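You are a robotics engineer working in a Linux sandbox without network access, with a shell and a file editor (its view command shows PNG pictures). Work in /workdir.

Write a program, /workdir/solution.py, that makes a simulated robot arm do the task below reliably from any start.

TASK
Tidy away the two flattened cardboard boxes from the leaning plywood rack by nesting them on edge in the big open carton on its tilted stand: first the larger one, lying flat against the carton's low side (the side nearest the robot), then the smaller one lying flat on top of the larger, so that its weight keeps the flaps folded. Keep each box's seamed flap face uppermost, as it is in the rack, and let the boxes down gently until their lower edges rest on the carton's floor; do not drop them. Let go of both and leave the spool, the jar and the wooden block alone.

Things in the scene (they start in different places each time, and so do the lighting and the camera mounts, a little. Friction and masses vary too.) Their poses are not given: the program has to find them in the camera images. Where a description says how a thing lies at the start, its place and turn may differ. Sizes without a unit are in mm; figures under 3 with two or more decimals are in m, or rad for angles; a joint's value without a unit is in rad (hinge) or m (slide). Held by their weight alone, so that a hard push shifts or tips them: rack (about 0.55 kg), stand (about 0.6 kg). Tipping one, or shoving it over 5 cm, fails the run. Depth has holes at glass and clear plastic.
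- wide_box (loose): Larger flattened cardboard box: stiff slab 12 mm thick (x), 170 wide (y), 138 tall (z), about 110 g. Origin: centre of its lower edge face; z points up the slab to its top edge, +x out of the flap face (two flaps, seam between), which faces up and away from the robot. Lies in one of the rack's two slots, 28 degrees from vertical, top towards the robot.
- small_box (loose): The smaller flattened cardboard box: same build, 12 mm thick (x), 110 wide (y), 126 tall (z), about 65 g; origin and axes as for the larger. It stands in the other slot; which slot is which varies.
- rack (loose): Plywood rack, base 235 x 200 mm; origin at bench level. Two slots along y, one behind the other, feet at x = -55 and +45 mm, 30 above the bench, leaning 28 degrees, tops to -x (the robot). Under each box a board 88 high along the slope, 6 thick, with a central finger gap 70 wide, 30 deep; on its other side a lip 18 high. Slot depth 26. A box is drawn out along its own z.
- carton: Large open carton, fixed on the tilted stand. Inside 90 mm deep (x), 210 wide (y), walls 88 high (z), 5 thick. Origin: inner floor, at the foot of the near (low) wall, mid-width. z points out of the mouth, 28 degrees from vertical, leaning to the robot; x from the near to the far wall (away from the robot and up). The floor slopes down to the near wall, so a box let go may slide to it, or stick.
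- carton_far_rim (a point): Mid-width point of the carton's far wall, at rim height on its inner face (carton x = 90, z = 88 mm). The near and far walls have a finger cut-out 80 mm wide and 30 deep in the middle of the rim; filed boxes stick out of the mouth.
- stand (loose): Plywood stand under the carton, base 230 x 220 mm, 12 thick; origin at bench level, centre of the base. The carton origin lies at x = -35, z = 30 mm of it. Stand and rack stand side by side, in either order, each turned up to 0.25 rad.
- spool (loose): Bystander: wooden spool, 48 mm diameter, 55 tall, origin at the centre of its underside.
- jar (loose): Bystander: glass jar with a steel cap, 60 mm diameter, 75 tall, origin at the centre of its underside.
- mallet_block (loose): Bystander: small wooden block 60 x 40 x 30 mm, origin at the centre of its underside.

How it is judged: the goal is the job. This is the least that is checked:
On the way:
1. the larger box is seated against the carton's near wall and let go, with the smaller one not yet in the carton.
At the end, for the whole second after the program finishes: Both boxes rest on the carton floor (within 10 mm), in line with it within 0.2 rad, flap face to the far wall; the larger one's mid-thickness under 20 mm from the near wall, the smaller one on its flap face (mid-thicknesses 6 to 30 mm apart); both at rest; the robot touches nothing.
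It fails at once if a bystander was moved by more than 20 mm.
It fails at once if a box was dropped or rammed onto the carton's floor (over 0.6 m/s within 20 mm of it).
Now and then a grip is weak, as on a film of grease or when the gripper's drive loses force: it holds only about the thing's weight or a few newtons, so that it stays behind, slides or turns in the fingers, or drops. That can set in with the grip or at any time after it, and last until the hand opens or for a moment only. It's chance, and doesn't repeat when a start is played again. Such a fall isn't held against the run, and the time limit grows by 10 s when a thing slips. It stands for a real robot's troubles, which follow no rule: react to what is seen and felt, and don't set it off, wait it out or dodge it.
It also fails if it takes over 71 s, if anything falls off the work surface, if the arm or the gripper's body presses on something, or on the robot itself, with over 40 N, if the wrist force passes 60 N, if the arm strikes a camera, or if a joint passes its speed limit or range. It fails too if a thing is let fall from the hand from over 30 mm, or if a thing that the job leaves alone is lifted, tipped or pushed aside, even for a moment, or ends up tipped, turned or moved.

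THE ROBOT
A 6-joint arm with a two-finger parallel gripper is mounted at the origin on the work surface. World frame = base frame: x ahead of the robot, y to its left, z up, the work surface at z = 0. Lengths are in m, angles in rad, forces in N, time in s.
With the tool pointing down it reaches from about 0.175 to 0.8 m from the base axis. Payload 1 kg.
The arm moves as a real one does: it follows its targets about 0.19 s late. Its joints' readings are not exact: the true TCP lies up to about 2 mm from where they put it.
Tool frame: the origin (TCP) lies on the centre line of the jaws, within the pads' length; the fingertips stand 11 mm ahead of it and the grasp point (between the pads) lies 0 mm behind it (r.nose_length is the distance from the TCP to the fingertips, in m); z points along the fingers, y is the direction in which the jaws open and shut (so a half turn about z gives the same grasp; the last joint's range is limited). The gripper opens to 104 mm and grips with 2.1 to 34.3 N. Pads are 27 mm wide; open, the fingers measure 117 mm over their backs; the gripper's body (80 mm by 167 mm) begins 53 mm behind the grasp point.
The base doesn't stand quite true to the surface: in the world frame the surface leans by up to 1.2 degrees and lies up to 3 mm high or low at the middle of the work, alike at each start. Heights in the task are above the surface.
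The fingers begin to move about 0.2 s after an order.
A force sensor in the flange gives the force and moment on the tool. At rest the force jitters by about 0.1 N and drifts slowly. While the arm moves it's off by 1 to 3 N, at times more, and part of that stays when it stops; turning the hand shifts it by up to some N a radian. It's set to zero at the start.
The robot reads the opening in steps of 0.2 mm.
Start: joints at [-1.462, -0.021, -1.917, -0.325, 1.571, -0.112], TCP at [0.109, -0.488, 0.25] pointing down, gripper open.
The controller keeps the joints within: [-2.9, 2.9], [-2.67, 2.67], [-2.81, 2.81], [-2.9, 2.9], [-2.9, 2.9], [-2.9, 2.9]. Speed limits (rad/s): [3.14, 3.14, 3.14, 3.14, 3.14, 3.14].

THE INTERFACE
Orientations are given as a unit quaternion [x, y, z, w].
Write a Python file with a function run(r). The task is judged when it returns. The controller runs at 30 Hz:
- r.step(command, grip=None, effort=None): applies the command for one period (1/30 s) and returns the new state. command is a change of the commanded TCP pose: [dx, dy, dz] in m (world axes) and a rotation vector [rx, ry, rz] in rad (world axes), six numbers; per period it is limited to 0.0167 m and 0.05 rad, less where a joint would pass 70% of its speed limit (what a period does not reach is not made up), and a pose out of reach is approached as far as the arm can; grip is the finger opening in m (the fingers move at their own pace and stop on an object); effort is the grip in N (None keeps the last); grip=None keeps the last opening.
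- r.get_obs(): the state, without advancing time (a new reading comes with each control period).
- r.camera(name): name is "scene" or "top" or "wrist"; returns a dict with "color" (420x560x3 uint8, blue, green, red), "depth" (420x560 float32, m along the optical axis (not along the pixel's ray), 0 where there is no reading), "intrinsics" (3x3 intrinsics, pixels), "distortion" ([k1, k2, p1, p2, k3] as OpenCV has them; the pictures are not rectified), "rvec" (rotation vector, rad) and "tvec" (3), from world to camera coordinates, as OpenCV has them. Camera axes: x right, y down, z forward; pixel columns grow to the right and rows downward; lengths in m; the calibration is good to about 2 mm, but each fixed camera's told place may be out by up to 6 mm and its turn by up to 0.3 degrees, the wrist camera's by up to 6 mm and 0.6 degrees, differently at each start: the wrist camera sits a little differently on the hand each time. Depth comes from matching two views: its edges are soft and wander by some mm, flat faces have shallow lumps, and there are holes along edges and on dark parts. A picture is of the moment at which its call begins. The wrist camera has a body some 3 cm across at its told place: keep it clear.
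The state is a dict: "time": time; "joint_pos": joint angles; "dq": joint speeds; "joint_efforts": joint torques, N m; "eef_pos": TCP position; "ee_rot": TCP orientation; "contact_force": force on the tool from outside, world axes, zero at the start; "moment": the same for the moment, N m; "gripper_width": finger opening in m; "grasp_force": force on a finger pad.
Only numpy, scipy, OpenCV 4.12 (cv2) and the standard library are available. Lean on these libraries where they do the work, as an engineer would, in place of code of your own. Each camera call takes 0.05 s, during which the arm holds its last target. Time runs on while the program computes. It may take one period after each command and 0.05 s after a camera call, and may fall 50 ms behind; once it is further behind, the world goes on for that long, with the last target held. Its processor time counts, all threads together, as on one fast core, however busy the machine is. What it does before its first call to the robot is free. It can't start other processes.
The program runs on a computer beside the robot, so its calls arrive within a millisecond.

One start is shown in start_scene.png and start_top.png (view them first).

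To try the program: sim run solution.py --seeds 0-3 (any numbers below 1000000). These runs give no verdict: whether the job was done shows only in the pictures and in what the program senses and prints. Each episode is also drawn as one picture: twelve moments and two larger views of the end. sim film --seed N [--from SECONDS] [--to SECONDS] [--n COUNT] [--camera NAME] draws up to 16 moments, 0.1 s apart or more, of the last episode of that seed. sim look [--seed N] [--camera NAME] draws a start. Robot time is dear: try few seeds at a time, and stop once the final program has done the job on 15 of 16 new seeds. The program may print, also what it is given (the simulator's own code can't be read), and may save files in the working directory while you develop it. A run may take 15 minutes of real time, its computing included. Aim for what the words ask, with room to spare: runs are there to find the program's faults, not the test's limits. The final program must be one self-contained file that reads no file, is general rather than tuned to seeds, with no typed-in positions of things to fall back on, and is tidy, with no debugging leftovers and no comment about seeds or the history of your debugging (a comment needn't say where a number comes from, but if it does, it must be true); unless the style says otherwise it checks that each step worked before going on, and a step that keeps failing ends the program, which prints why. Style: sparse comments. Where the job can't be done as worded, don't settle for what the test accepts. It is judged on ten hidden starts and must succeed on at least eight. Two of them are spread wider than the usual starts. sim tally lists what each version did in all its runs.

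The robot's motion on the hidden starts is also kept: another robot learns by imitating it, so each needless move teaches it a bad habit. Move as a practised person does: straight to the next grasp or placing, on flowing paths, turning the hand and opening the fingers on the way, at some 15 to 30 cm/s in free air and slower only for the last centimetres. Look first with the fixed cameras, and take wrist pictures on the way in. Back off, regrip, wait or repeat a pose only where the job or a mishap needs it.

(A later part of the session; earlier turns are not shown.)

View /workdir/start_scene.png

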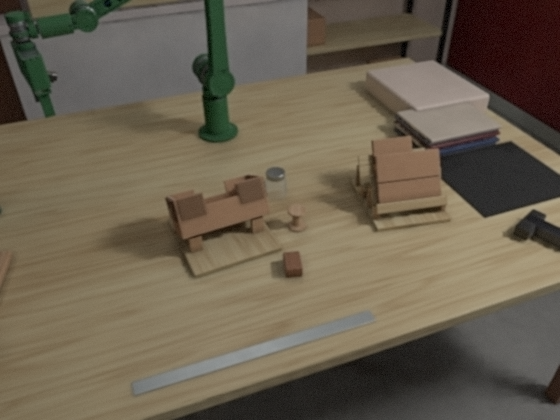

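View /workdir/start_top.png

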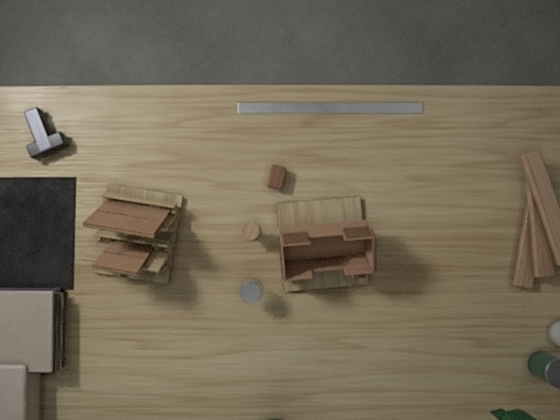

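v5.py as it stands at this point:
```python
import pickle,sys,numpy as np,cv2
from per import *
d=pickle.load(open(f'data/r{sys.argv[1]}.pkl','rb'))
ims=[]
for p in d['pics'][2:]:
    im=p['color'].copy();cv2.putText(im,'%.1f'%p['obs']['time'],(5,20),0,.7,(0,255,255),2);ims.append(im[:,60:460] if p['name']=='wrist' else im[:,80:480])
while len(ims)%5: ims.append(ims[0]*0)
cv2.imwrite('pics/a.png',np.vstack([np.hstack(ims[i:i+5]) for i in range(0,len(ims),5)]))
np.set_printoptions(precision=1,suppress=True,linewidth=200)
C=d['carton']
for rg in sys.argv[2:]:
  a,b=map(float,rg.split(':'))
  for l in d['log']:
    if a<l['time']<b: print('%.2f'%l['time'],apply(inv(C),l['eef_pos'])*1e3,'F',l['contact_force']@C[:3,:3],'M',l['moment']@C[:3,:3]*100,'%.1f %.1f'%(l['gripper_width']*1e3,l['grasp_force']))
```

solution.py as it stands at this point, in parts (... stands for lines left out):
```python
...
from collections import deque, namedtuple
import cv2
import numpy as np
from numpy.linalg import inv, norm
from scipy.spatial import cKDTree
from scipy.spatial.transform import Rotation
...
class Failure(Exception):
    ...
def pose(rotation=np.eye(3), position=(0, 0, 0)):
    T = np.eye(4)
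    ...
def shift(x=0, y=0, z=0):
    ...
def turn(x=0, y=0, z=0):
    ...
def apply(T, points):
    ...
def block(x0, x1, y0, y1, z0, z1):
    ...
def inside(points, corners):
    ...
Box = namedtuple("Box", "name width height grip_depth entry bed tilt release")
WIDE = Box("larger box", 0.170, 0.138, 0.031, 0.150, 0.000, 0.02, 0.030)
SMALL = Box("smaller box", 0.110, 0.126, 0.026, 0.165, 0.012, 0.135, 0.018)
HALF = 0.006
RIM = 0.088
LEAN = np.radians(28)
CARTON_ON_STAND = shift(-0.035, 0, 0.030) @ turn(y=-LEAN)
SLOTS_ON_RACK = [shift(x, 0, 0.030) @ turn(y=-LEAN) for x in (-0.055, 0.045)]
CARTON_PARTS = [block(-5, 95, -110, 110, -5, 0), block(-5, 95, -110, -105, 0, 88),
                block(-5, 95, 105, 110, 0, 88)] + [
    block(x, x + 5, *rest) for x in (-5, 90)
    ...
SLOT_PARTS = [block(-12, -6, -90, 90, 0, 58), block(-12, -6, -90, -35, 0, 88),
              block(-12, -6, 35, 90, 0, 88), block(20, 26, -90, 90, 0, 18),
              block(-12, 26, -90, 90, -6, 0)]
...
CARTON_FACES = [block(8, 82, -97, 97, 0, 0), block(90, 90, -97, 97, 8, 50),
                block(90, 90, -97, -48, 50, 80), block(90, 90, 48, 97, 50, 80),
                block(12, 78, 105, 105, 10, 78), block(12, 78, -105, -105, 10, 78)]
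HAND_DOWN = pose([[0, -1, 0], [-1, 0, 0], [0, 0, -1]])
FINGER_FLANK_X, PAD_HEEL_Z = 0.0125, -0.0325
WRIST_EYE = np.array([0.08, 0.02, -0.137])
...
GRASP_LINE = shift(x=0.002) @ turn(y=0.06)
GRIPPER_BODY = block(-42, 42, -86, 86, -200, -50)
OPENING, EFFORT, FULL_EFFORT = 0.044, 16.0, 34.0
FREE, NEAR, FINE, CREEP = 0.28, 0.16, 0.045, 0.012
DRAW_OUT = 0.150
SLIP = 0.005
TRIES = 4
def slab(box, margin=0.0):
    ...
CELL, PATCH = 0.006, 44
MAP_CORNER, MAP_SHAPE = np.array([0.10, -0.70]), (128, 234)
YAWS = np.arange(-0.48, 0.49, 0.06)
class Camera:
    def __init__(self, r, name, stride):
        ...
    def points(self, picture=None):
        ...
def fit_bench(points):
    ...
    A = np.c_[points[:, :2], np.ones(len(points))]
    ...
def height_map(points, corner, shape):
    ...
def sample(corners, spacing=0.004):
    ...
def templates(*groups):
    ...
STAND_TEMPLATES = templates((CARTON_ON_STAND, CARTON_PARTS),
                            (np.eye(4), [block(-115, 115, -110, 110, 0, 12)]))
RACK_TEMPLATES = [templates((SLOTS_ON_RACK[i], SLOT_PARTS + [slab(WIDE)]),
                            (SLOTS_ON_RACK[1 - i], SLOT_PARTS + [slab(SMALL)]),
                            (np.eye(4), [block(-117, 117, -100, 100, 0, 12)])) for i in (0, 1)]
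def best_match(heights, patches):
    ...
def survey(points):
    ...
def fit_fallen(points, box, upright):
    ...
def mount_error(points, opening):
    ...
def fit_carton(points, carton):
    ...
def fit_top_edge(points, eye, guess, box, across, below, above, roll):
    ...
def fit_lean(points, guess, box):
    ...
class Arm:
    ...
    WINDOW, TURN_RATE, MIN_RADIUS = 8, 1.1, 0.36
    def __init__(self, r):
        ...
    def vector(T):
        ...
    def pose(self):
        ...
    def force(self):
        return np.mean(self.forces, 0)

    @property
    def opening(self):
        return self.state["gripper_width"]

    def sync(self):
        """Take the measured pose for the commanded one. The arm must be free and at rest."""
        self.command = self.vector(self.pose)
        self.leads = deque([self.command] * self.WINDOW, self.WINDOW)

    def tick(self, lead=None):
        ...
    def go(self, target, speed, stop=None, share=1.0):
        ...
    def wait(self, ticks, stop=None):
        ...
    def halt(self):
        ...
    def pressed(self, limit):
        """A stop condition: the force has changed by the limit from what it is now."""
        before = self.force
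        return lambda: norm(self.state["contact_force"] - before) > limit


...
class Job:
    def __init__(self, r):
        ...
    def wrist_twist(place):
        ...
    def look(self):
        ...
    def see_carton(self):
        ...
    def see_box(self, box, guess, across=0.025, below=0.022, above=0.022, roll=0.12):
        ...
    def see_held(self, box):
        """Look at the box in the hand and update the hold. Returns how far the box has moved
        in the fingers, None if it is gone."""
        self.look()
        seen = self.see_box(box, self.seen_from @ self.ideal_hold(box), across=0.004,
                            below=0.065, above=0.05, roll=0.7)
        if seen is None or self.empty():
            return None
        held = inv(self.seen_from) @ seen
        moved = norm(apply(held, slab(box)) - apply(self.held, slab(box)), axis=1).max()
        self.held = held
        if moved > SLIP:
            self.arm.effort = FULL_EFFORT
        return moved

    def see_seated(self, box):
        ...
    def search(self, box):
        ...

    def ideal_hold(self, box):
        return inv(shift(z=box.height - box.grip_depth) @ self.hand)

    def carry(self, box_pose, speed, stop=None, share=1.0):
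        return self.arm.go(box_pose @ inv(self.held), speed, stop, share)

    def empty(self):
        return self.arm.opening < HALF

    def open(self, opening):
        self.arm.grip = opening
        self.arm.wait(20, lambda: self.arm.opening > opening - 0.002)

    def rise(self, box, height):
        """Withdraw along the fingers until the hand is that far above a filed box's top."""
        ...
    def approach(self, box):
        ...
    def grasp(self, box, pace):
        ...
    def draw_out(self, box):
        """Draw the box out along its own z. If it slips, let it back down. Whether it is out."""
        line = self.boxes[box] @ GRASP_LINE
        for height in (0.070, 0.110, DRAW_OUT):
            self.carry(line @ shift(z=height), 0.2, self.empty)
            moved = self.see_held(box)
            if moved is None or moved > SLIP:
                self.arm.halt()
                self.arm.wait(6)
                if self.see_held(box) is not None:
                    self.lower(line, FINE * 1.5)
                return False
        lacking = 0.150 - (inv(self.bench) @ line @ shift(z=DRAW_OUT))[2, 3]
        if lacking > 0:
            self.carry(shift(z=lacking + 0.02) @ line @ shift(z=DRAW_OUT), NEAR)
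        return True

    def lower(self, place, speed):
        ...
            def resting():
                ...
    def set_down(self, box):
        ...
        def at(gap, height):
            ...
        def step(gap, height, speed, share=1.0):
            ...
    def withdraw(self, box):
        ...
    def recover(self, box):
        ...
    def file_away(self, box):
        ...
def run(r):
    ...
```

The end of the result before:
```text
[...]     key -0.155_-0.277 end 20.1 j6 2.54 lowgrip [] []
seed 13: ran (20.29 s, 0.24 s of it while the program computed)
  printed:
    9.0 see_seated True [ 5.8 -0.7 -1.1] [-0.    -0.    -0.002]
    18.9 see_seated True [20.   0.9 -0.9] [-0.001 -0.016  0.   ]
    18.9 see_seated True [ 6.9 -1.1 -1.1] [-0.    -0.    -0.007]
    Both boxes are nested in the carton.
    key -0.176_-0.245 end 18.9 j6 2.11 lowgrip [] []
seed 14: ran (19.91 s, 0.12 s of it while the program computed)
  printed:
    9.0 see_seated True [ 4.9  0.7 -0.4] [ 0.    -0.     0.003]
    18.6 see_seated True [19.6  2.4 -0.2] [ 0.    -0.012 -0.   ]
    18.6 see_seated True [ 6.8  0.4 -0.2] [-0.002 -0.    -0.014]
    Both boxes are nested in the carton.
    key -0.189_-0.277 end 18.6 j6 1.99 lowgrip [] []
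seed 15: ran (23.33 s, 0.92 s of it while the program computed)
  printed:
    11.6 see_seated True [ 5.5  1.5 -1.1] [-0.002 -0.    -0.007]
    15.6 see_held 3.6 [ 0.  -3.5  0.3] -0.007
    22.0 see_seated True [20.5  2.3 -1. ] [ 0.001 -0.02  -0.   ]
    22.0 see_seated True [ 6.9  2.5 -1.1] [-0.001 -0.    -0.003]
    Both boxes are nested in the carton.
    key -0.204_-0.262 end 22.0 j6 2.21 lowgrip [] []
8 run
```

```bash
cd /workdir; cat > v6.py <<'E'
import pickle,sys,glob,numpy as np
for f in sorted(glob.glob('data/r*')):
    d=pickle.load(open(f,'rb'));L=d['log'];t=np.array([l['time'] for l in L]);dt=np.diff(t)
    g=[l['grasp_force'] for a,l in zip(L,L[4:]) if l['g']==0 and a['gripper_width']<.0125]
    print(f,'first %.2f'%t[0],[(round(float(a),1),round(float(b),2)) for a,b in zip(t,dt) if b>.1],np.round(np.percentile(g,[0,25,50,75,100]),1))
E
python3 v6.py; cat > prof.py <<'E'
import pickle,time,cProfile,pstats
from solution import *
d=pickle.load(open('data/r-0.204_-0.262.pkl','rb'))
class R:
    i=0
    def get_obs(s): return d['pics'][s.i]['obs']
    def camera(s,n): s.i+=1; return d['pics'][s.i-1]
r=R();p=cProfile.Profile();p.enable();j=Job(r);p.disable();pstats.Stats(p).sort_stats('tottime').print_stats(6)
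print(d['pics'][0]['depth'].dtype)
p=cProfile.Profile();p.enable();j.held=j.ideal_hold(WIDE)
for k in range(10): j.see_held(WIDE);j.see_carton()
p.disable();pstats.Stats(p).sort_stats('cumtime').print_stats(10)
E
OMP_NUM_THREADS=1 python3 prof.py
```

```text
data/r-0.002_0.601.pkl first 0.42 [] [24.9 24.9 24.9 25.  25. ]
data/r-0.025_0.605.pkl first 0.43 [] [24.8 24.8 24.8 24.8 24.8]
data/r-0.155_-0.239.pkl first 0.30 [] [15.9 15.9 16.  16.  16. ]
data/r-0.155_-0.277.pkl first 0.84 [] [15.9 15.9 15.9 15.9 15.9]
data/r-0.160_-0.262.pkl first 0.33 [] [16. 16. 16. 16. 16.]
data/r-0.165_-0.279.pkl first 0.23 [] [15.8 15.8 15.9 15.9 16. ]
data/r-0.168_-0.283.pkl first 0.26 [] [15.9 15.9 15.9 16.  16. ]
data/r-0.176_-0.245.pkl first 0.38 [] [15.9 15.9 15.9 15.9 16. ]
data/r-0.177_-0.269.pkl first 0.23 [] [15.9 15.9 15.9 16.  16. ]
data/r-0.182_-0.261.pkl first 0.27 [] [15.8 15.8 15.9 16.  16. ]
data/r-0.187_-0.236.pkl first 0.28 [] [15.9 15.9 16.  16.  16. ]
data/r-0.189_-0.277.pkl first 0.31 [] [15.9 15.9 16.  16.  16. ]
data/r-0.194_-0.262.pkl first 0.18 [] [15.8 15.8 15.9 15.9 16. ]
data/r-0.196_-0.250.pkl first 0.29 [] [12.  12.  12.3 16.  16. ]
data/r-0.202_-0.293.pkl first 0.27 [] [15.9 15.9 15.9 15.9 16. ]
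data/r-0.204_-0.262.pkl first 1.10 [] [15.9 15.9 15.9 16.  16. ]
         1054 function calls in 2.070 seconds

   Ordered by: internal time
   List reduced from 135 to 6 due to restriction <6>

   ncalls  tottime  percall  cumtime  percall filename:lineno(function)
        2    0.713    0.357    0.713    0.357 {method 'compress' of 'numpy.ndarray' objects}
        2    0.570    0.285    1.962    0.981 /workdir/solution.py:99(points)
        7    0.374    0.053    0.374    0.053 /workdir/solution.py:31(apply)
       51    0.054    0.001    0.054    0.001 {matchTemplate}
        2    0.040    0.020    0.040    0.020 {undistortPoints}


float32
         58326 function calls in 0.342 seconds

   Ordered by: cumulative time
   List reduced from 145 to 10 due to restriction <10>

   ncalls  tottime  percall  cumtime  percall filename:lineno(function)
       10    0.000    0.000    0.176    0.018 /workdir/solution.py:416(see_held)
       10    0.000    0.000    0.166    0.017 /workdir/solution.py:408(see_carton)
       10    0.027    0.003    0.166    0.017 /workdir/solution.py:225(fit_carton)
       10    0.014    0.001    0.104    0.010 /workdir/solution.py:397(look)
      152    0.090    0.001    0.090    0.001 /workdir/solution.py:31(apply)
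       10    0.000    0.000    0.068    0.007 /workdir/solution.py:413(see_box)
       10    0.015    0.001    0.068    0.007 /workdir/solution.py:244(fit_top_edge)
      390    0.043    0.000    0.043    0.000 /workdir/solution.py:40(inside)
       10    0.011    0.001    0.039    0.004 /workdir/solution.py:99(points)
```

```bash
cd /workdir; cat > mk.sh <<'E'
# mk.sh name "{grasp_no:(ticks_after_close_order,duration)}"
cat solution.py tail.py > $1.py
cat >> $1.py <<F
_PLAN=$2
_S=dict(n=0,t=0,g=None)
def _HOOK(p,g,e):
    if g==0 and _S['g']!=0: _S['n']+=1;_S['t']=0
    _S['g']=g;_S['t']+=1
    if g==0 and _S['n'] in _PLAN:
        a,b=_PLAN[_S['n']]
        if a=='h':
            a=None
        if isinstance(a,float):
            j=_J[0];f=inv(j.carton)@j.arm.pose@j.held
            if abs(f[1,3])<.03 and f[2,3]<a: _PLAN[_S['n']]=(_S['t'],b)
        elif a<=_S['t']<a+b:
            if _S['t']==a: print('%.1f INJECT'%p.log[-1]['time'])
            return .0135,e
    return g,e
F
E
sh mk.sh fa "{1:(12,25),3:(20,2)}"; sh mk.sh fb "{1:(50,2),2:(.08,2)}"; sh mk.sh fc "{1:(.11,10),2:(.13,10)}"; sh mk.sh fd "{1:(27,10),3:(33,10)}"
i=2; for f in fa fb fc fd; do sim run $f.py --seeds $i; i=$((i+1)); done
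```

```text
seed 2: ran (27.73 s, 0.07 s of it while the program computed)
  peaks (forces smoothed over 0.04 s; joint_speed as a share of its limit): {'wrist_N': 7.71, 'joint_speed': 0.31}
  printed:
    3.4 see_box [-7.9  0.7  2.9] [-0.015 -0.    -0.025]
    4.7 INJECT
    5.1 see_held 17.1 [  0.    2.5 -16.3] 0.008
    5.3 see_held 11.3 [  0.    1.8 -27.5] 0.007
    6.4 draw_out False
    Taking the larger box again.
    6.8 see_box [-0.3 -0.5  0.7] [-0.002 -0.    -0.007]
    6.8 see_box [-0.2 -0.5  0.7] [ 0.001  0.    -0.01 ]
    13.6 see_box [-1.1  0.2  0.2] [ 0.001 -0.     0.002]
    13.6 see_seated True [4.9 0.3 0.2] [ 0.001 -0.     0.002]
    15.5 see_box [-6.6  4.3  3.3] [-0.016 -0.    -0.052]
    17.1 INJECT
    17.4 see_held 10.9 [ 0.  -1.  -9.9] 0.001
    18.8 draw_out False
    Taking the smaller box again.
    19.2 see_box [-1.4  0.   0.5] [-0.     0.     0.015]
    19.3 see_box [-1.4  0.3  0.5] [ 0.002 -0.     0.016]
    26.3 see_seated True [18.7  0.5  0.2] [-0.002 -0.005  0.   ]
    26.3 see_box [ 0.7 -0.4  0.3] [ 0.001 -0.     0.001]
    26.3 see_seated True [ 6.7 -0.2  0.3] [ 0.001 -0.     0.001]
    Both boxes are nested in the carton.
    key -0.165_-0.279 end 26.3 j6 2.19 lowgrip [(17.3, 0.1), (17.3, 0.0)] [(17.4, 11.7)]
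seed 2 drawn, picture: /workdir/pics/film_27_2.png
1 run
seed 3: ran (19.57 s, 0.25 s of it while the program computed)
  peaks (forces smoothed over 0.04 s; joint_speed as a share of its limit): {'wrist_N': 9.01, 'joint_speed': 0.34}
  printed:
    1.9 see_box [-1.1  8.9  7.7] [-0.007 -0.    -0.025]
    4.6 INJECT
    5.0 see_held 7.4 [-0.   0.2 -7.9] 0.006
    8.7 see_box [-1.4  0.2  0.3] [-0.    -0.    -0.003]
    8.7 see_seated True [4.6 0.1 0.3] [-0.    -0.    -0.003]
    10.8 see_box [-1.  11.8  7.4] [-0.005 -0.    -0.023]
    18.1 see_carton None [ 2.6  1.5 -2.4] [-0.004 -0.005  0.008]
    18.1 see_seated True [17.   2.7  0.3] [0.001 0.008 0.   ]
    18.1 see_box [ 0.1 -0.2  0.3] [ 0.    0.   -0.01]
    18.1 see_seated True [ 6.1 -0.1  0.3] [ 0.    0.   -0.01]
    Both boxes are nested in the carton.
    key -0.168_-0.283 end 18.1 j6 2.34 lowgrip [(4.8, 0.1), (4.8, 0.9)] [(4.8, 0.9)]
seed 3 drawn, picture: /workdir/pics/film_28_3.png
1 run
seed 4: ran (21.11 s, 0.11 s of it while the program computed)
  peaks (forces smoothed over 0.04 s; joint_speed as a share of its limit): {'wrist_N': 18.38, 'joint_speed': 0.33}
  printed:
    3.8 see_box [4.9 1.7 8. ] [-0.012 -0.    -0.032]
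    9.0 see_held 52.7 [  0.    8.2 -53.5] 0.032
    9.0 see_carton None [8.5 5.4 3.7] [ 0.011 -0.004  0.014]
    9.1 lower False
    9.3 see_held None
    9.3 set_down False
    10.2 see_carton None [ 3.7 -1.2 -2. ] [ 0.004 -0.005  0.004]
    10.2 see_box [-0.7 -1.3 -0.6] [-0.001 -0.    -0.001]
    10.2 see_seated True [ 5.3 -1.4 -0.6] [-0.001 -0.    -0.001]
    12.4 see_box [4.7 1.1 7.7] [-0.012 -0.    -0.037]
    17.6 see_held 11.0 [  0.    0.8 -10.1] 0.007
    19.8 see_seated True [20.6  2.2 -1. ] [ 0.001 -0.021 -0.   ]
    19.8 see_box [ 1.1 -1.  -0.9] [ 0.003  0.    -0.002]
    19.8 see_seated True [ 7.1 -0.7 -0.9] [ 0.003  0.    -0.002]
    Both boxes are nested in the carton.
    key -0.187_-0.236 end 19.8 j6 2.39 lowgrip [(5.9, 11.6), (6.0, 11.2)] [(9.3, 3.1)]
seed 4 drawn, picture: /workdir/pics/film_29_4.png
1 run
seed 5: ran (24.02 s, 0.13 s of it while the program computed)
  peaks (forces smoothed over 0.04 s; joint_speed as a share of its limit): {'wrist_N': 5.81, 'joint_speed': 0.31}
  printed:
    1.7 see_box [-0.6  3.3  8.7] [ 0.    -0.     0.004]
    3.5 INJECT
    3.9 see_held 55.0 [  0.   -0.2 -49.8] -0.061
    4.2 see_held None
    4.2 draw_out False
    Taking the larger box again.
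    4.7 see_box [-0.8  7.1  0.2] [ 0.001  0.    -0.005]
    4.7 see_box [-0.9  7.   0.2] [ 0.     0.    -0.005]
    12.7 see_box [-0.2  1.3 -0.6] [-0.002  0.     0.   ]
    12.7 see_seated True [ 5.8  1.1 -0.6] [-0.002  0.     0.   ]
    15.0 see_box [-0.8  7.6  8.5] [-0.001  0.     0.   ]
    17.1 INJECT
    18.1 see_held 11.3 [  0.    0.9 -10.4] 0.014
    22.7 see_seated True [20.8  1.1 -0.7] [ 0.001 -0.022 -0.   ]
    22.7 see_box [ 0.9  2.  -0.8] [ 0.001  0.    -0.005]
    22.7 see_seated True [ 6.9  2.1 -0.8] [ 0.001  0.    -0.005]
    Both boxes are nested in the carton.
    key -0.177_-0.269 end 22.7 j6 2.28 lowgrip [] []
seed 5 drawn, picture: /workdir/pics/film_30_5.png
1 run
```

```bash
cd /workdir; cat > v7.py <<'E'
import pickle,glob
from solution import *
np.set_printoptions(precision=1,suppress=True,linewidth=250)
cam=Camera(None,'wrist',2)
for f in sorted(glob.glob('data/r-0.1*')+glob.glob('data/r-0.2*')):
    d=pickle.load(open(f,'rb'));C=d['carton'];out=[]
    for p in d['pics'][3:]:
        o=p['obs'];H=pose(Rotation.from_quat(o['ee_rot']).as_matrix(),o['eef_pos']);h=apply(inv(C),H[:3,3])
        if p['name']!='wrist' or abs(h[1])>.02 or h[2]>.23: continue
        P=apply(H,apply(inv(H),cam.points(p))-p['job']['mount']);c=fit_carton(P,C@shift(.003,.003,.003))
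        out.append('none' if c is None else str(np.r_[(inv(C)@c)[:3,3]*1e3,(inv(C)@c)[1,0]*100]))
    print(f[6:19],*out)
E
python3 v7.py
```

```text
-0.155_-0.239 [-0.6  1.   0.3 -0.6] [-0.8  1.4  0.5 -0.8] [-0.2  0.4  0.2 -0.6] [-0.2  1.5  1.  -0.5] [ 0.   1.1  0.6 -0.7] [-0.  -0.  -0.   0.1]
-0.155_-0.277 [-0.5  0.   0.4 -0.6] [-0.8 -0.1  0.5 -0.1] [-0.4 -0.1  0.4 -0.4] [-0.1  0.6  0.7 -0.7] [-0.3  0.3  0.7 -0.4] [ 0.  -0.1 -0.1  0.1]
-0.160_-0.262 [-0.9 -0.1  1.   0.1] [-0.5  0.1  0.9 -0.3] [ 0.3  0.4  0.5 -0.5] [-0.3  0.4  1.2 -0.1] [ 0.2  0.1  1.  -0.1] [-0. -0.  0.  0.]
-0.165_-0.279 [-0.9 -0.5  0.8 -0.1] [-0.4 -0.6  1.  -0.3] [-0.2 -0.4  0.8 -0.4] [-0.3 -0.2  1.1 -0.2] [-0.  -0.2  1.3 -0.6] [-0.  -0.   0.1 -0. ]
-0.168_-0.283 [-3.6 -1.3  2.7 -0.8] [-3.5 -1.9  2.8 -0.8] [-2.2 -0.8  2.2 -0.8] [-2.5 -0.5  2.2 -0.8] [-2.5 -1.6  2.2 -0.8] [ 0.  -0.  -0.  -0.1]
-0.176_-0.245 [-0.8  0.1  0.  -0.4] [-0.   0.2 -0.  -0.3] [ 0.2  0.6 -0.2 -0.7] [ 0.4  1.1  0.6 -0.5] [ 0.8  1.  -0.4 -0.7] [ 0.   0.1  0.1 -0.1]
-0.177_-0.269 [-0.5 -0.2  0.4 -0.5] [-0.7 -0.3  0.6 -0.5] [-0.4 -0.3  0.4 -0.5] [-0.5  0.5  1.  -0.5] [-0.3  0.5  0.8 -1. ] [-0.  -0.1 -0.1  0.1]
-0.182_-0.261 [ 0.2 -0.5  1.  -1. ] [-0.3 -1.   1.3 -1.1] [ 0.5 -0.2  0.7 -0.9] [ 0.6  0.3  0.6 -1.1] [ 0.6 -0.8  1.  -1.1] [ 0.1  0.  -0.1  0.1]
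-0.187_-0.236 none [-4.   2.5  2.4 -1.3] [-0.7  1.7  0.8 -0.9] [-0.4  1.3  0.5 -0.9] [-0.6  1.8  1.3 -0.6] [-0.6  1.5  0.6 -1. ] [-0.1  0.1  0.1 -0. ]
-0.189_-0.277 [-0.7  0.4  1.7 -0.6] [-0.8  0.3  1.5 -0.9] [-0.1  0.1  0.8 -1. ] [-0.   0.6  1.3 -0.9] [-0.1  0.7  0.8 -0.9] [-0.1  0.   0.1 -0.1]
-0.194_-0.262 none [-1.5  1.   1.4 -1.2] [-0.2  0.5  0.4 -0.8] [-0.4  1.3  1.3 -0.9] [-0.3  0.9  0.6 -1. ] [ 0.  -0.  -0.2  0.1]
-0.196_-0.250 [-0.7  0.3  0.3 -0.1] [-0.8  0.7  0.4 -0.1] [-0.4 -0.1 -0.1  0.2] [-0.1  0.2  0.5  0.4] [-0.2  0.7  0.2  0.1] [ 0.  -0.1  0.  -0. ]
-0.202_-0.293 [-0.2  0.4  0.6 -0.4] [-0.1  0.6  0.8 -0.2] [-0.2  0.3  0.8 -0. ] [ 0.3  0.7  1.1 -0.4] [ 0.   0.5  0.9 -0.3] [-0.  0. -0. -0.]
-0.204_-0.262 [-0.7  0.3  0.6 -0.6] [-1.1  0.9  0.9 -0.5] [-0.6 -0.2  0.5 -0.1] [ 0.1  0.3  0.5 -0.6] [-0.3  0.3  0.8 -0.4] [ 0.   0.  -0.1 -0. ]
```

```bash
cd /workdir; python3 - <<'E'
s=open('solution.py').read()
def rep(a,b):
    global s
    assert s.count(a)==1,a
    s=s.replace(a,b)
rep('''        held = inv(self.seen_from) @ seen
''','''        held = inv(self.seen_from) @ seen
        if apply(inv(held), np.array([0, 0, self.r.nose_length]))[2] > box.height:
            return None
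''')
rep('''        """A stop condition: the force has changed by the limit from what it is now."""
        before = self.force
        return lambda: norm(self.state["contact_force"] - before) > limit''',
'''        """A stop condition: the force has changed by the limit from what it is now,
        or the fingers have shut on nothing."""
        before = self.force
        return lambda: norm(self.state["contact_force"] - before) > limit or self.empty()''')
rep('''    def sync(self):''','''    def empty(self):
        return self.opening < HALF

    def sync(self):''')
rep('''    def empty(self):
        return self.arm.opening < HALF

''','')
i=s.index("class Job");s=s[:i]+s[i:].replace("self.empty","self.arm.empty")
open('solution.py','w').write(s)
E
cat > mk.sh <<'E'
# mk.sh name "{grasp_no:(trigger,ticks,opening)}"; trigger: ticks after close, or lambda on foot in carton frame
cat solution.py tail.py > $1.py
cat >> $1.py <<F
_PLAN=$2
_S=dict(n=0,t=0,g=None)
def _HOOK(p,g,e):
    if g==0 and _S['g']!=0: _S['n']+=1;_S['t']=0
    _S['g']=g;_S['t']+=1
    if g==0 and _S['n'] in _PLAN:
        a,b,w=_PLAN[_S['n']]
        if callable(a):
            j=_J[0];f=inv(j.carton)@j.arm.pose@j.held
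            if a(*f[:3,3]): _PLAN[_S['n']]=(_S['t']+1,b,w)
        elif a<=_S['t']<a+b:
            if _S['t']==a: print('%.1f INJECT'%p.log[-1]['time'])
            return w,e
    return g,e
F
E
sh mk.sh fa "{1:(lambda x,y,z:abs(y)<.06,8,.03)}"; sh mk.sh fb "{1:(lambda x,y,z:abs(y)<.02 and z<.1,8,.03),2:(lambda x,y,z:abs(y)<.04,8,.03)}"; sh mk.sh fc "{1:(31,8,.03)}"; sh mk.sh fd "{2:(36,8,.03)}"
i=2; for f in fa fb fc fd; do sim run $f.py --seeds $i; i=$((i+1)); done
```

```text
seed 2: ran (11.02 s, 0.05 s of it while the program computed)
  peaks (forces smoothed over 0.04 s; joint_speed as a share of its limit): {'wrist_N': 2.95, 'joint_speed': 0.31}
  printed:
    3.4 see_box [-7.9  0.7  2.9] [-0.015 -0.    -0.025]
    6.5 see_held 7.4 [-0.   4.4 -5. ] 0.031
    7.5 INJECT
    8.1 see_held None
    8.1 set_down False
    8.5 see_box None
    8.5 see_seated False [-43.  428.3  24.9] [ 0.009 -0.006  0.023]
    Taking the larger box again.
    8.9 see_box None
    Stopped: the larger box has fallen and its flap face is not in view
    key -0.165_-0.279 end 9.6 j6 2.07 lowgrip [(6.0, 8.9), (6.1, 8.1)] [(6.1, 8.0)]
seed 2 drawn, picture: /workdir/pics/film_31_2.png
1 run
seed 3: ran (17.65 s, 0.07 s of it while the program computed)
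  peaks (forces smoothed over 0.04 s; joint_speed as a share of its limit): {'wrist_N': 8.62, 'joint_speed': 0.34}
  printed:
    1.8 see_box [-1.2  8.8  7.7] [-0.007 -0.    -0.023]
    6.6 INJECT
    6.8 see_held 4.5 [ 0.   0.2 -4.9] 0.008
    7.2 lower False
    7.4 see_held 16.1 [ -0.   -1.3 -20. ] -0.005
    7.4 see_carton None [ 5.3  1.1 -2.8] [-0.001 -0.002 -0.002]
    8.3 see_box [-1.3 -1.1  0.2] [-0.001 -0.    -0.002]
    8.3 see_seated True [ 4.7 -1.2  0.2] [-0.001 -0.    -0.002]
    10.5 see_box [-1.2 11.6  7.6] [-0.008 -0.    -0.034]
    14.7 INJECT
    15.3 see_held None
    15.3 set_down False
    16.3 see_seated True [18.  -3.2  0.3] [-0.001  0.    -0.   ]
    16.3 see_box [-0.1 -1.1  0.5] [-0.    -0.    -0.003]
    16.3 see_seated True [ 5.9 -1.1  0.5] [-0.    -0.    -0.003]
    Both boxes are nested in the carton.
    key -0.168_-0.283 end 16.3 j6 2.33 lowgrip [(6.9, 0.0), (7.0, 0.0)] [(15.1, 0.0)]
seed 3 drawn, picture: /workdir/pics/film_32_3.png
1 run
seed 4: ran (8.92 s, 0.23 s of it while the program computed)
  peaks (forces smoothed over 0.04 s; joint_speed as a share of its limit): {'wrist_N': 3.34, 'joint_speed': 0.33}
  printed:
    3.6 see_box [4.9 1.6 7.2] [-0.013 -0.    -0.031]
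    5.7 INJECT
    6.3 set_down False
    Taking the larger box again.
    6.8 see_box None
    Stopped: the larger box has fallen and its flap face is not in view
    key -0.187_-0.236 end 7.3 j6 2.26 lowgrip [(6.0, 0.1)] [(6.0, 0.1)]
seed 4 drawn, picture: /workdir/pics/film_33_4.png
1 run
seed 5: ran (16.39 s, 0.11 s of it while the program computed)
  peaks (forces smoothed over 0.04 s; joint_speed as a share of its limit): {'wrist_N': 4.09, 'joint_speed': 0.31}
  printed:
    1.6 see_box [-0.8  3.2  7.9] [ 0.001 -0.     0.002]
    8.7 see_box [-0.5 -0.8 -0.6] [-0. -0. -0.]
    8.7 see_seated True [ 5.5 -0.8 -0.6] [-0. -0. -0.]
    11.0 see_box [-0.9  7.5  7.8] [ 0.001  0.    -0.001]
    13.2 INJECT
    13.8 set_down False
    Taking the smaller box again.
    14.3 see_box None
    Stopped: the smaller box has fallen and its flap face is not in view
    key -0.177_-0.269 end 14.9 j6 2.29 lowgrip [(13.5, 0.0), (13.6, 0.0)] [(13.6, 0.0)]
seed 5 drawn, picture: /workdir/pics/film_34_5.png
1 run
```

```bash
cd /workdir; python3 v5.py -0.165_-0.279 5.5:7.6; python3 - <<'E'
import cv2,numpy as np
cv2.imwrite('/workdir/pics/b.png',np.vstack([cv2.imread(f'/workdir/pics/{f}.png')[450:] for f in('film_31_2','film_33_4','film_34_5')]))
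E
```

View /workdir/pics/b.png

```text
5.53 [-29.5 426.8 212.4] F [-1.2 -0.8 -0.1] M [-0.8 27.7  2.1] 11.8 15.9
5.57 [-29.5 426.7 216.7] F [-1.1 -0.2 -0.4] M [-1.3 30.   0.8] 11.8 15.9
5.60 [-29.5 426.5 221.2] F [-0.8 -0.1 -0.6] M [-0.1 30.3  1.2] 11.8 15.9
5.63 [-29.3 426.4 226.1] F [-1.  -0.7 -0.7] M [ 0.8 30.1  1.3] 11.8 15.9
5.72 [-28.2 426.4 239.8] F [ 0.1 -0.9 -0.1] M [ 0.6 27.9  1.5] 11.8 15.9
5.75 [-27.8 426.4 244.7] F [-0.5 -0.9 -0.2] M [ 0.9 25.2 -0. ] 11.8 15.9
5.78 [-27.7 426.1 248.9] F [-0.5 -0.1  0.1] M [ 2.1 30.2  0.5] 11.8 15.9
5.82 [-27.5 425.6 253.2] F [-0.8 -0.5 -1. ] M [ 3.1 29.4  1. ] 11.8 15.9
5.85 [-27.2 424.6 257.5] F [-0.7 -0.9 -0.5] M [ 1.7 29.9  0.5] 11.8 15.9
5.88 [-26.8 423.2 261.8] F [-0.4 -0.7 -0.7] M [ 7.8 31.   1.5] 11.8 15.9
5.92 [-26.2 420.8 265.7] F [-1.  -0.7  0.1] M [ 4.4 30.1  1.6] 11.8 15.9
5.95 [-25.4 417.6 269.3] F [-1.2  0.  -0.7] M [ 5.1 29.2  1.2] 11.8 15.9
5.98 [-24.6 413.4 272.2] F [-0.8  0.  -0.4] M [ 7.  29.3  1.9] 11.8 15.9
6.02 [-23.6 408.2 274.4] F [-1.2  0.1 -0.1] M [ 4.8 27.9  0.8] 11.8 12.9
6.05 [-22.5 402.  275.9] F [-1.3  0.1  1.7] M [ 5.2 30.   0.9] 12.0 8.9
6.08 [-21.6 395.  276.7] F [-1.3 -0.1  0.4] M [ 2.6 30.5  0.5] 12.0 8.1
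6.12 [-20.5 387.5 277.1] F [-1.1 -0.6  0.2] M [ 2.9 31.6  1.3] 12.0 8.0
6.15 [-19.4 379.6 277.2] F [-1.2  1.1 -0.3] M [ 5.  32.4  0.6] 11.8 16.0
6.18 [-18.1 371.3 277.1] F [-1.3  0.4 -0.1] M [ 0.6 30.6  0.5] 11.8 16.0
6.22 [-16.8 362.8 277. ] F [-0.2 -0.4 -0.4] M [ 0.8 30.7  0.4] 11.8 16.0
6.25 [-15.5 354.2 276.7] F [-0.6 -1.3 -0. ] M [ 1.6 31.4  1. ] 11.8 16.0
6.28 [-14.2 345.5 276.4] F [-0.9 -0.9 -0.4] M [ 0.8 29.8  1.3] 11.8 16.0
6.32 [-12.9 336.7 276. ] F [-0.7 -0.1 -0. ] M [ 0.3 30.2  0.1] 11.8 16.0
6.35 [-11.5 327.8 275.5] F [-1.2  0.7  0. ] M [ 0.6 32.1  2.3] 11.8 16.0
6.38 [-10.2 318.9 275.1] F [-1.4 -0.3 -0.8] M [ 0.7 30.4  0.6] 11.8 16.0
6.42 [ -8.9 310.  274.6] F [-1.2 -0.5 -0.5] M [-0.3 30.4  0.2] 11.8 16.0
6.45 [ -7.6 301.1 274.1] F [-0.3 -0.2  0.1] M [-0.8 29.4  1.8] 11.8 16.0
6.48 [ -6.3 292.2 273.7] F [-0.3  0.4  0.2] M [-0.5 29.5  1.3] 11.8 16.0
6.57 [ -2.9 269.9 272.4] F [-0.3 -0.1 -1.3] M [-0.4 30.8  0.8] 11.8 34.0
6.60 [ -1.5 261.2 271.8] F [-1.2 -2.  -0.4] M [ 0.2 30.7  1.3] 11.8 34.0
6.63 [ -0.3 253.1 271.5] F [-1.1 -3.   0.1] M [-22.9  28.7   1.2] 11.8 34.0
6.67 [  0.4 247.4 271.2] F [-1.6 -0.6 -0.8] M [10.5 32.   0.7] 11.8 34.0
6.70 [  1.2 241.  270.9] F [-0.6 -0.3 -1.3] M [-5.7 30.9  1.9] 11.8 34.0
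6.73 [  1.9 235.  270.7] F [-0.4  1.3 -1.1] M [ 9.7 33.9  1.5] 11.8 34.0
6.77 [  3.1 227.2 270.3] F [ 0.1  0.7 -1.2] M [ 1.1 31.   1. ] 11.8 34.0
6.80 [  4.4 218.6 269.9] F [ 0.4  0.2 -1.2] M [-2.5 29.3  1.1] 11.8 34.0
6.83 [  5.6 210.4 269.5] F [ 0.  -0.3 -0.4] M [ 2.1 30.4  2. ] 11.8 34.0
6.87 [  6.9 201.8 269.1] F [0.2 0.  0.3] M [ 2.2 31.4  1.2] 11.8 34.0
6.90 [  8.2 193.1 268.8] F [-1.1 -0.9  0.1] M [ 0.6 29.6  1.4] 11.8 34.0
6.93 [  9.5 184.4 268.4] F [-0.1 -0.1  0.6] M [ 0.6 30.9  0.6] 11.8 34.0
6.97 [ 10.9 175.5 268.1] F [-0.3 -0.7 -0.5] M [ 1.  30.4  1.4] 11.8 34.0
7.00 [ 12.2 166.6 267.8] F [ 0.  -0.9 -0.6] M [ 1.2 31.3  3. ] 11.8 34.0
7.03 [ 13.5 157.7 267.4] F [-1.1  0.2  0. ] M [ 1.4 30.8  0.8] 11.8 34.0
7.07 [ 14.8 148.8 267.1] F [-1.2 -0.4 -0.2] M [ 1.9 30.5  1.2] 11.8 34.0
7.10 [ 15.8 139.8 266.9] F [-0.5 -0.1  0.2] M [ 1.4 30.8  0.1] 11.8 34.0
7.13 [ 16.8 130.8 266.6] F [ 0.7  0.  -0.4] M [ 1.2 30.7 -0.3] 11.8 34.0
7.17 [ 17.7 121.5 266.2] F [-0.2 -0.3 -0.2] M [ 2.3 34.   0.6] 11.8 34.0
7.20 [ 18.8 112.4 265.8] F [-1.1 -0.8 -0.4] M [ 1.6 31.7 -0.6] 11.8 34.0
7.23 [ 20.  103.6 265.6] F [-0.9 -0.8  0.4] M [ 2.6 32.8 -0.3] 11.8 34.0
7.27 [ 21.3  94.7 265.3] F [-0.  -1.3  0.9] M [ 0.8 32.7  0.6] 11.8 34.0
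7.30 [ 22.6  85.7 265. ] F [ 0.1 -0.5  0. ] M [ 2.2 31.7  0.3] 11.8 34.0
7.33 [ 24.   76.8 264.8] F [-1.7 -0.1 -0.9] M [ 0.6 30.5  0.5] 11.8 34.0
7.37 [ 25.4  67.8 264.5] F [-1.2 -0.2  0.1] M [ 1.  32.1  0.1] 11.8 34.0
7.40 [ 26.8  58.9 264.3] F [-1.1 -0.5  0.1] M [ 1.4 32.3  0. ] 11.8 34.0
7.43 [ 28.2  50.  264. ] F [-0.2 -1.3  0.4] M [ 0.9 31.2  0. ] 11.8 34.0
7.47 [ 29.4  41.4 263.5] F [-0.2 -0.7 -0.1] M [ 0.  30.6 -0.4] 11.8 34.0
7.50 [ 30.4  32.9 262.8] F [-0.3 -0.5 -0.5] M [ 1.1 30.8  0.6] 11.8 34.0
7.58 [ 32.   14.2 259.4] F [ 0.3 -1.7  0.2] M [-4.8 29.7  0.1] 11.8 34.0
```

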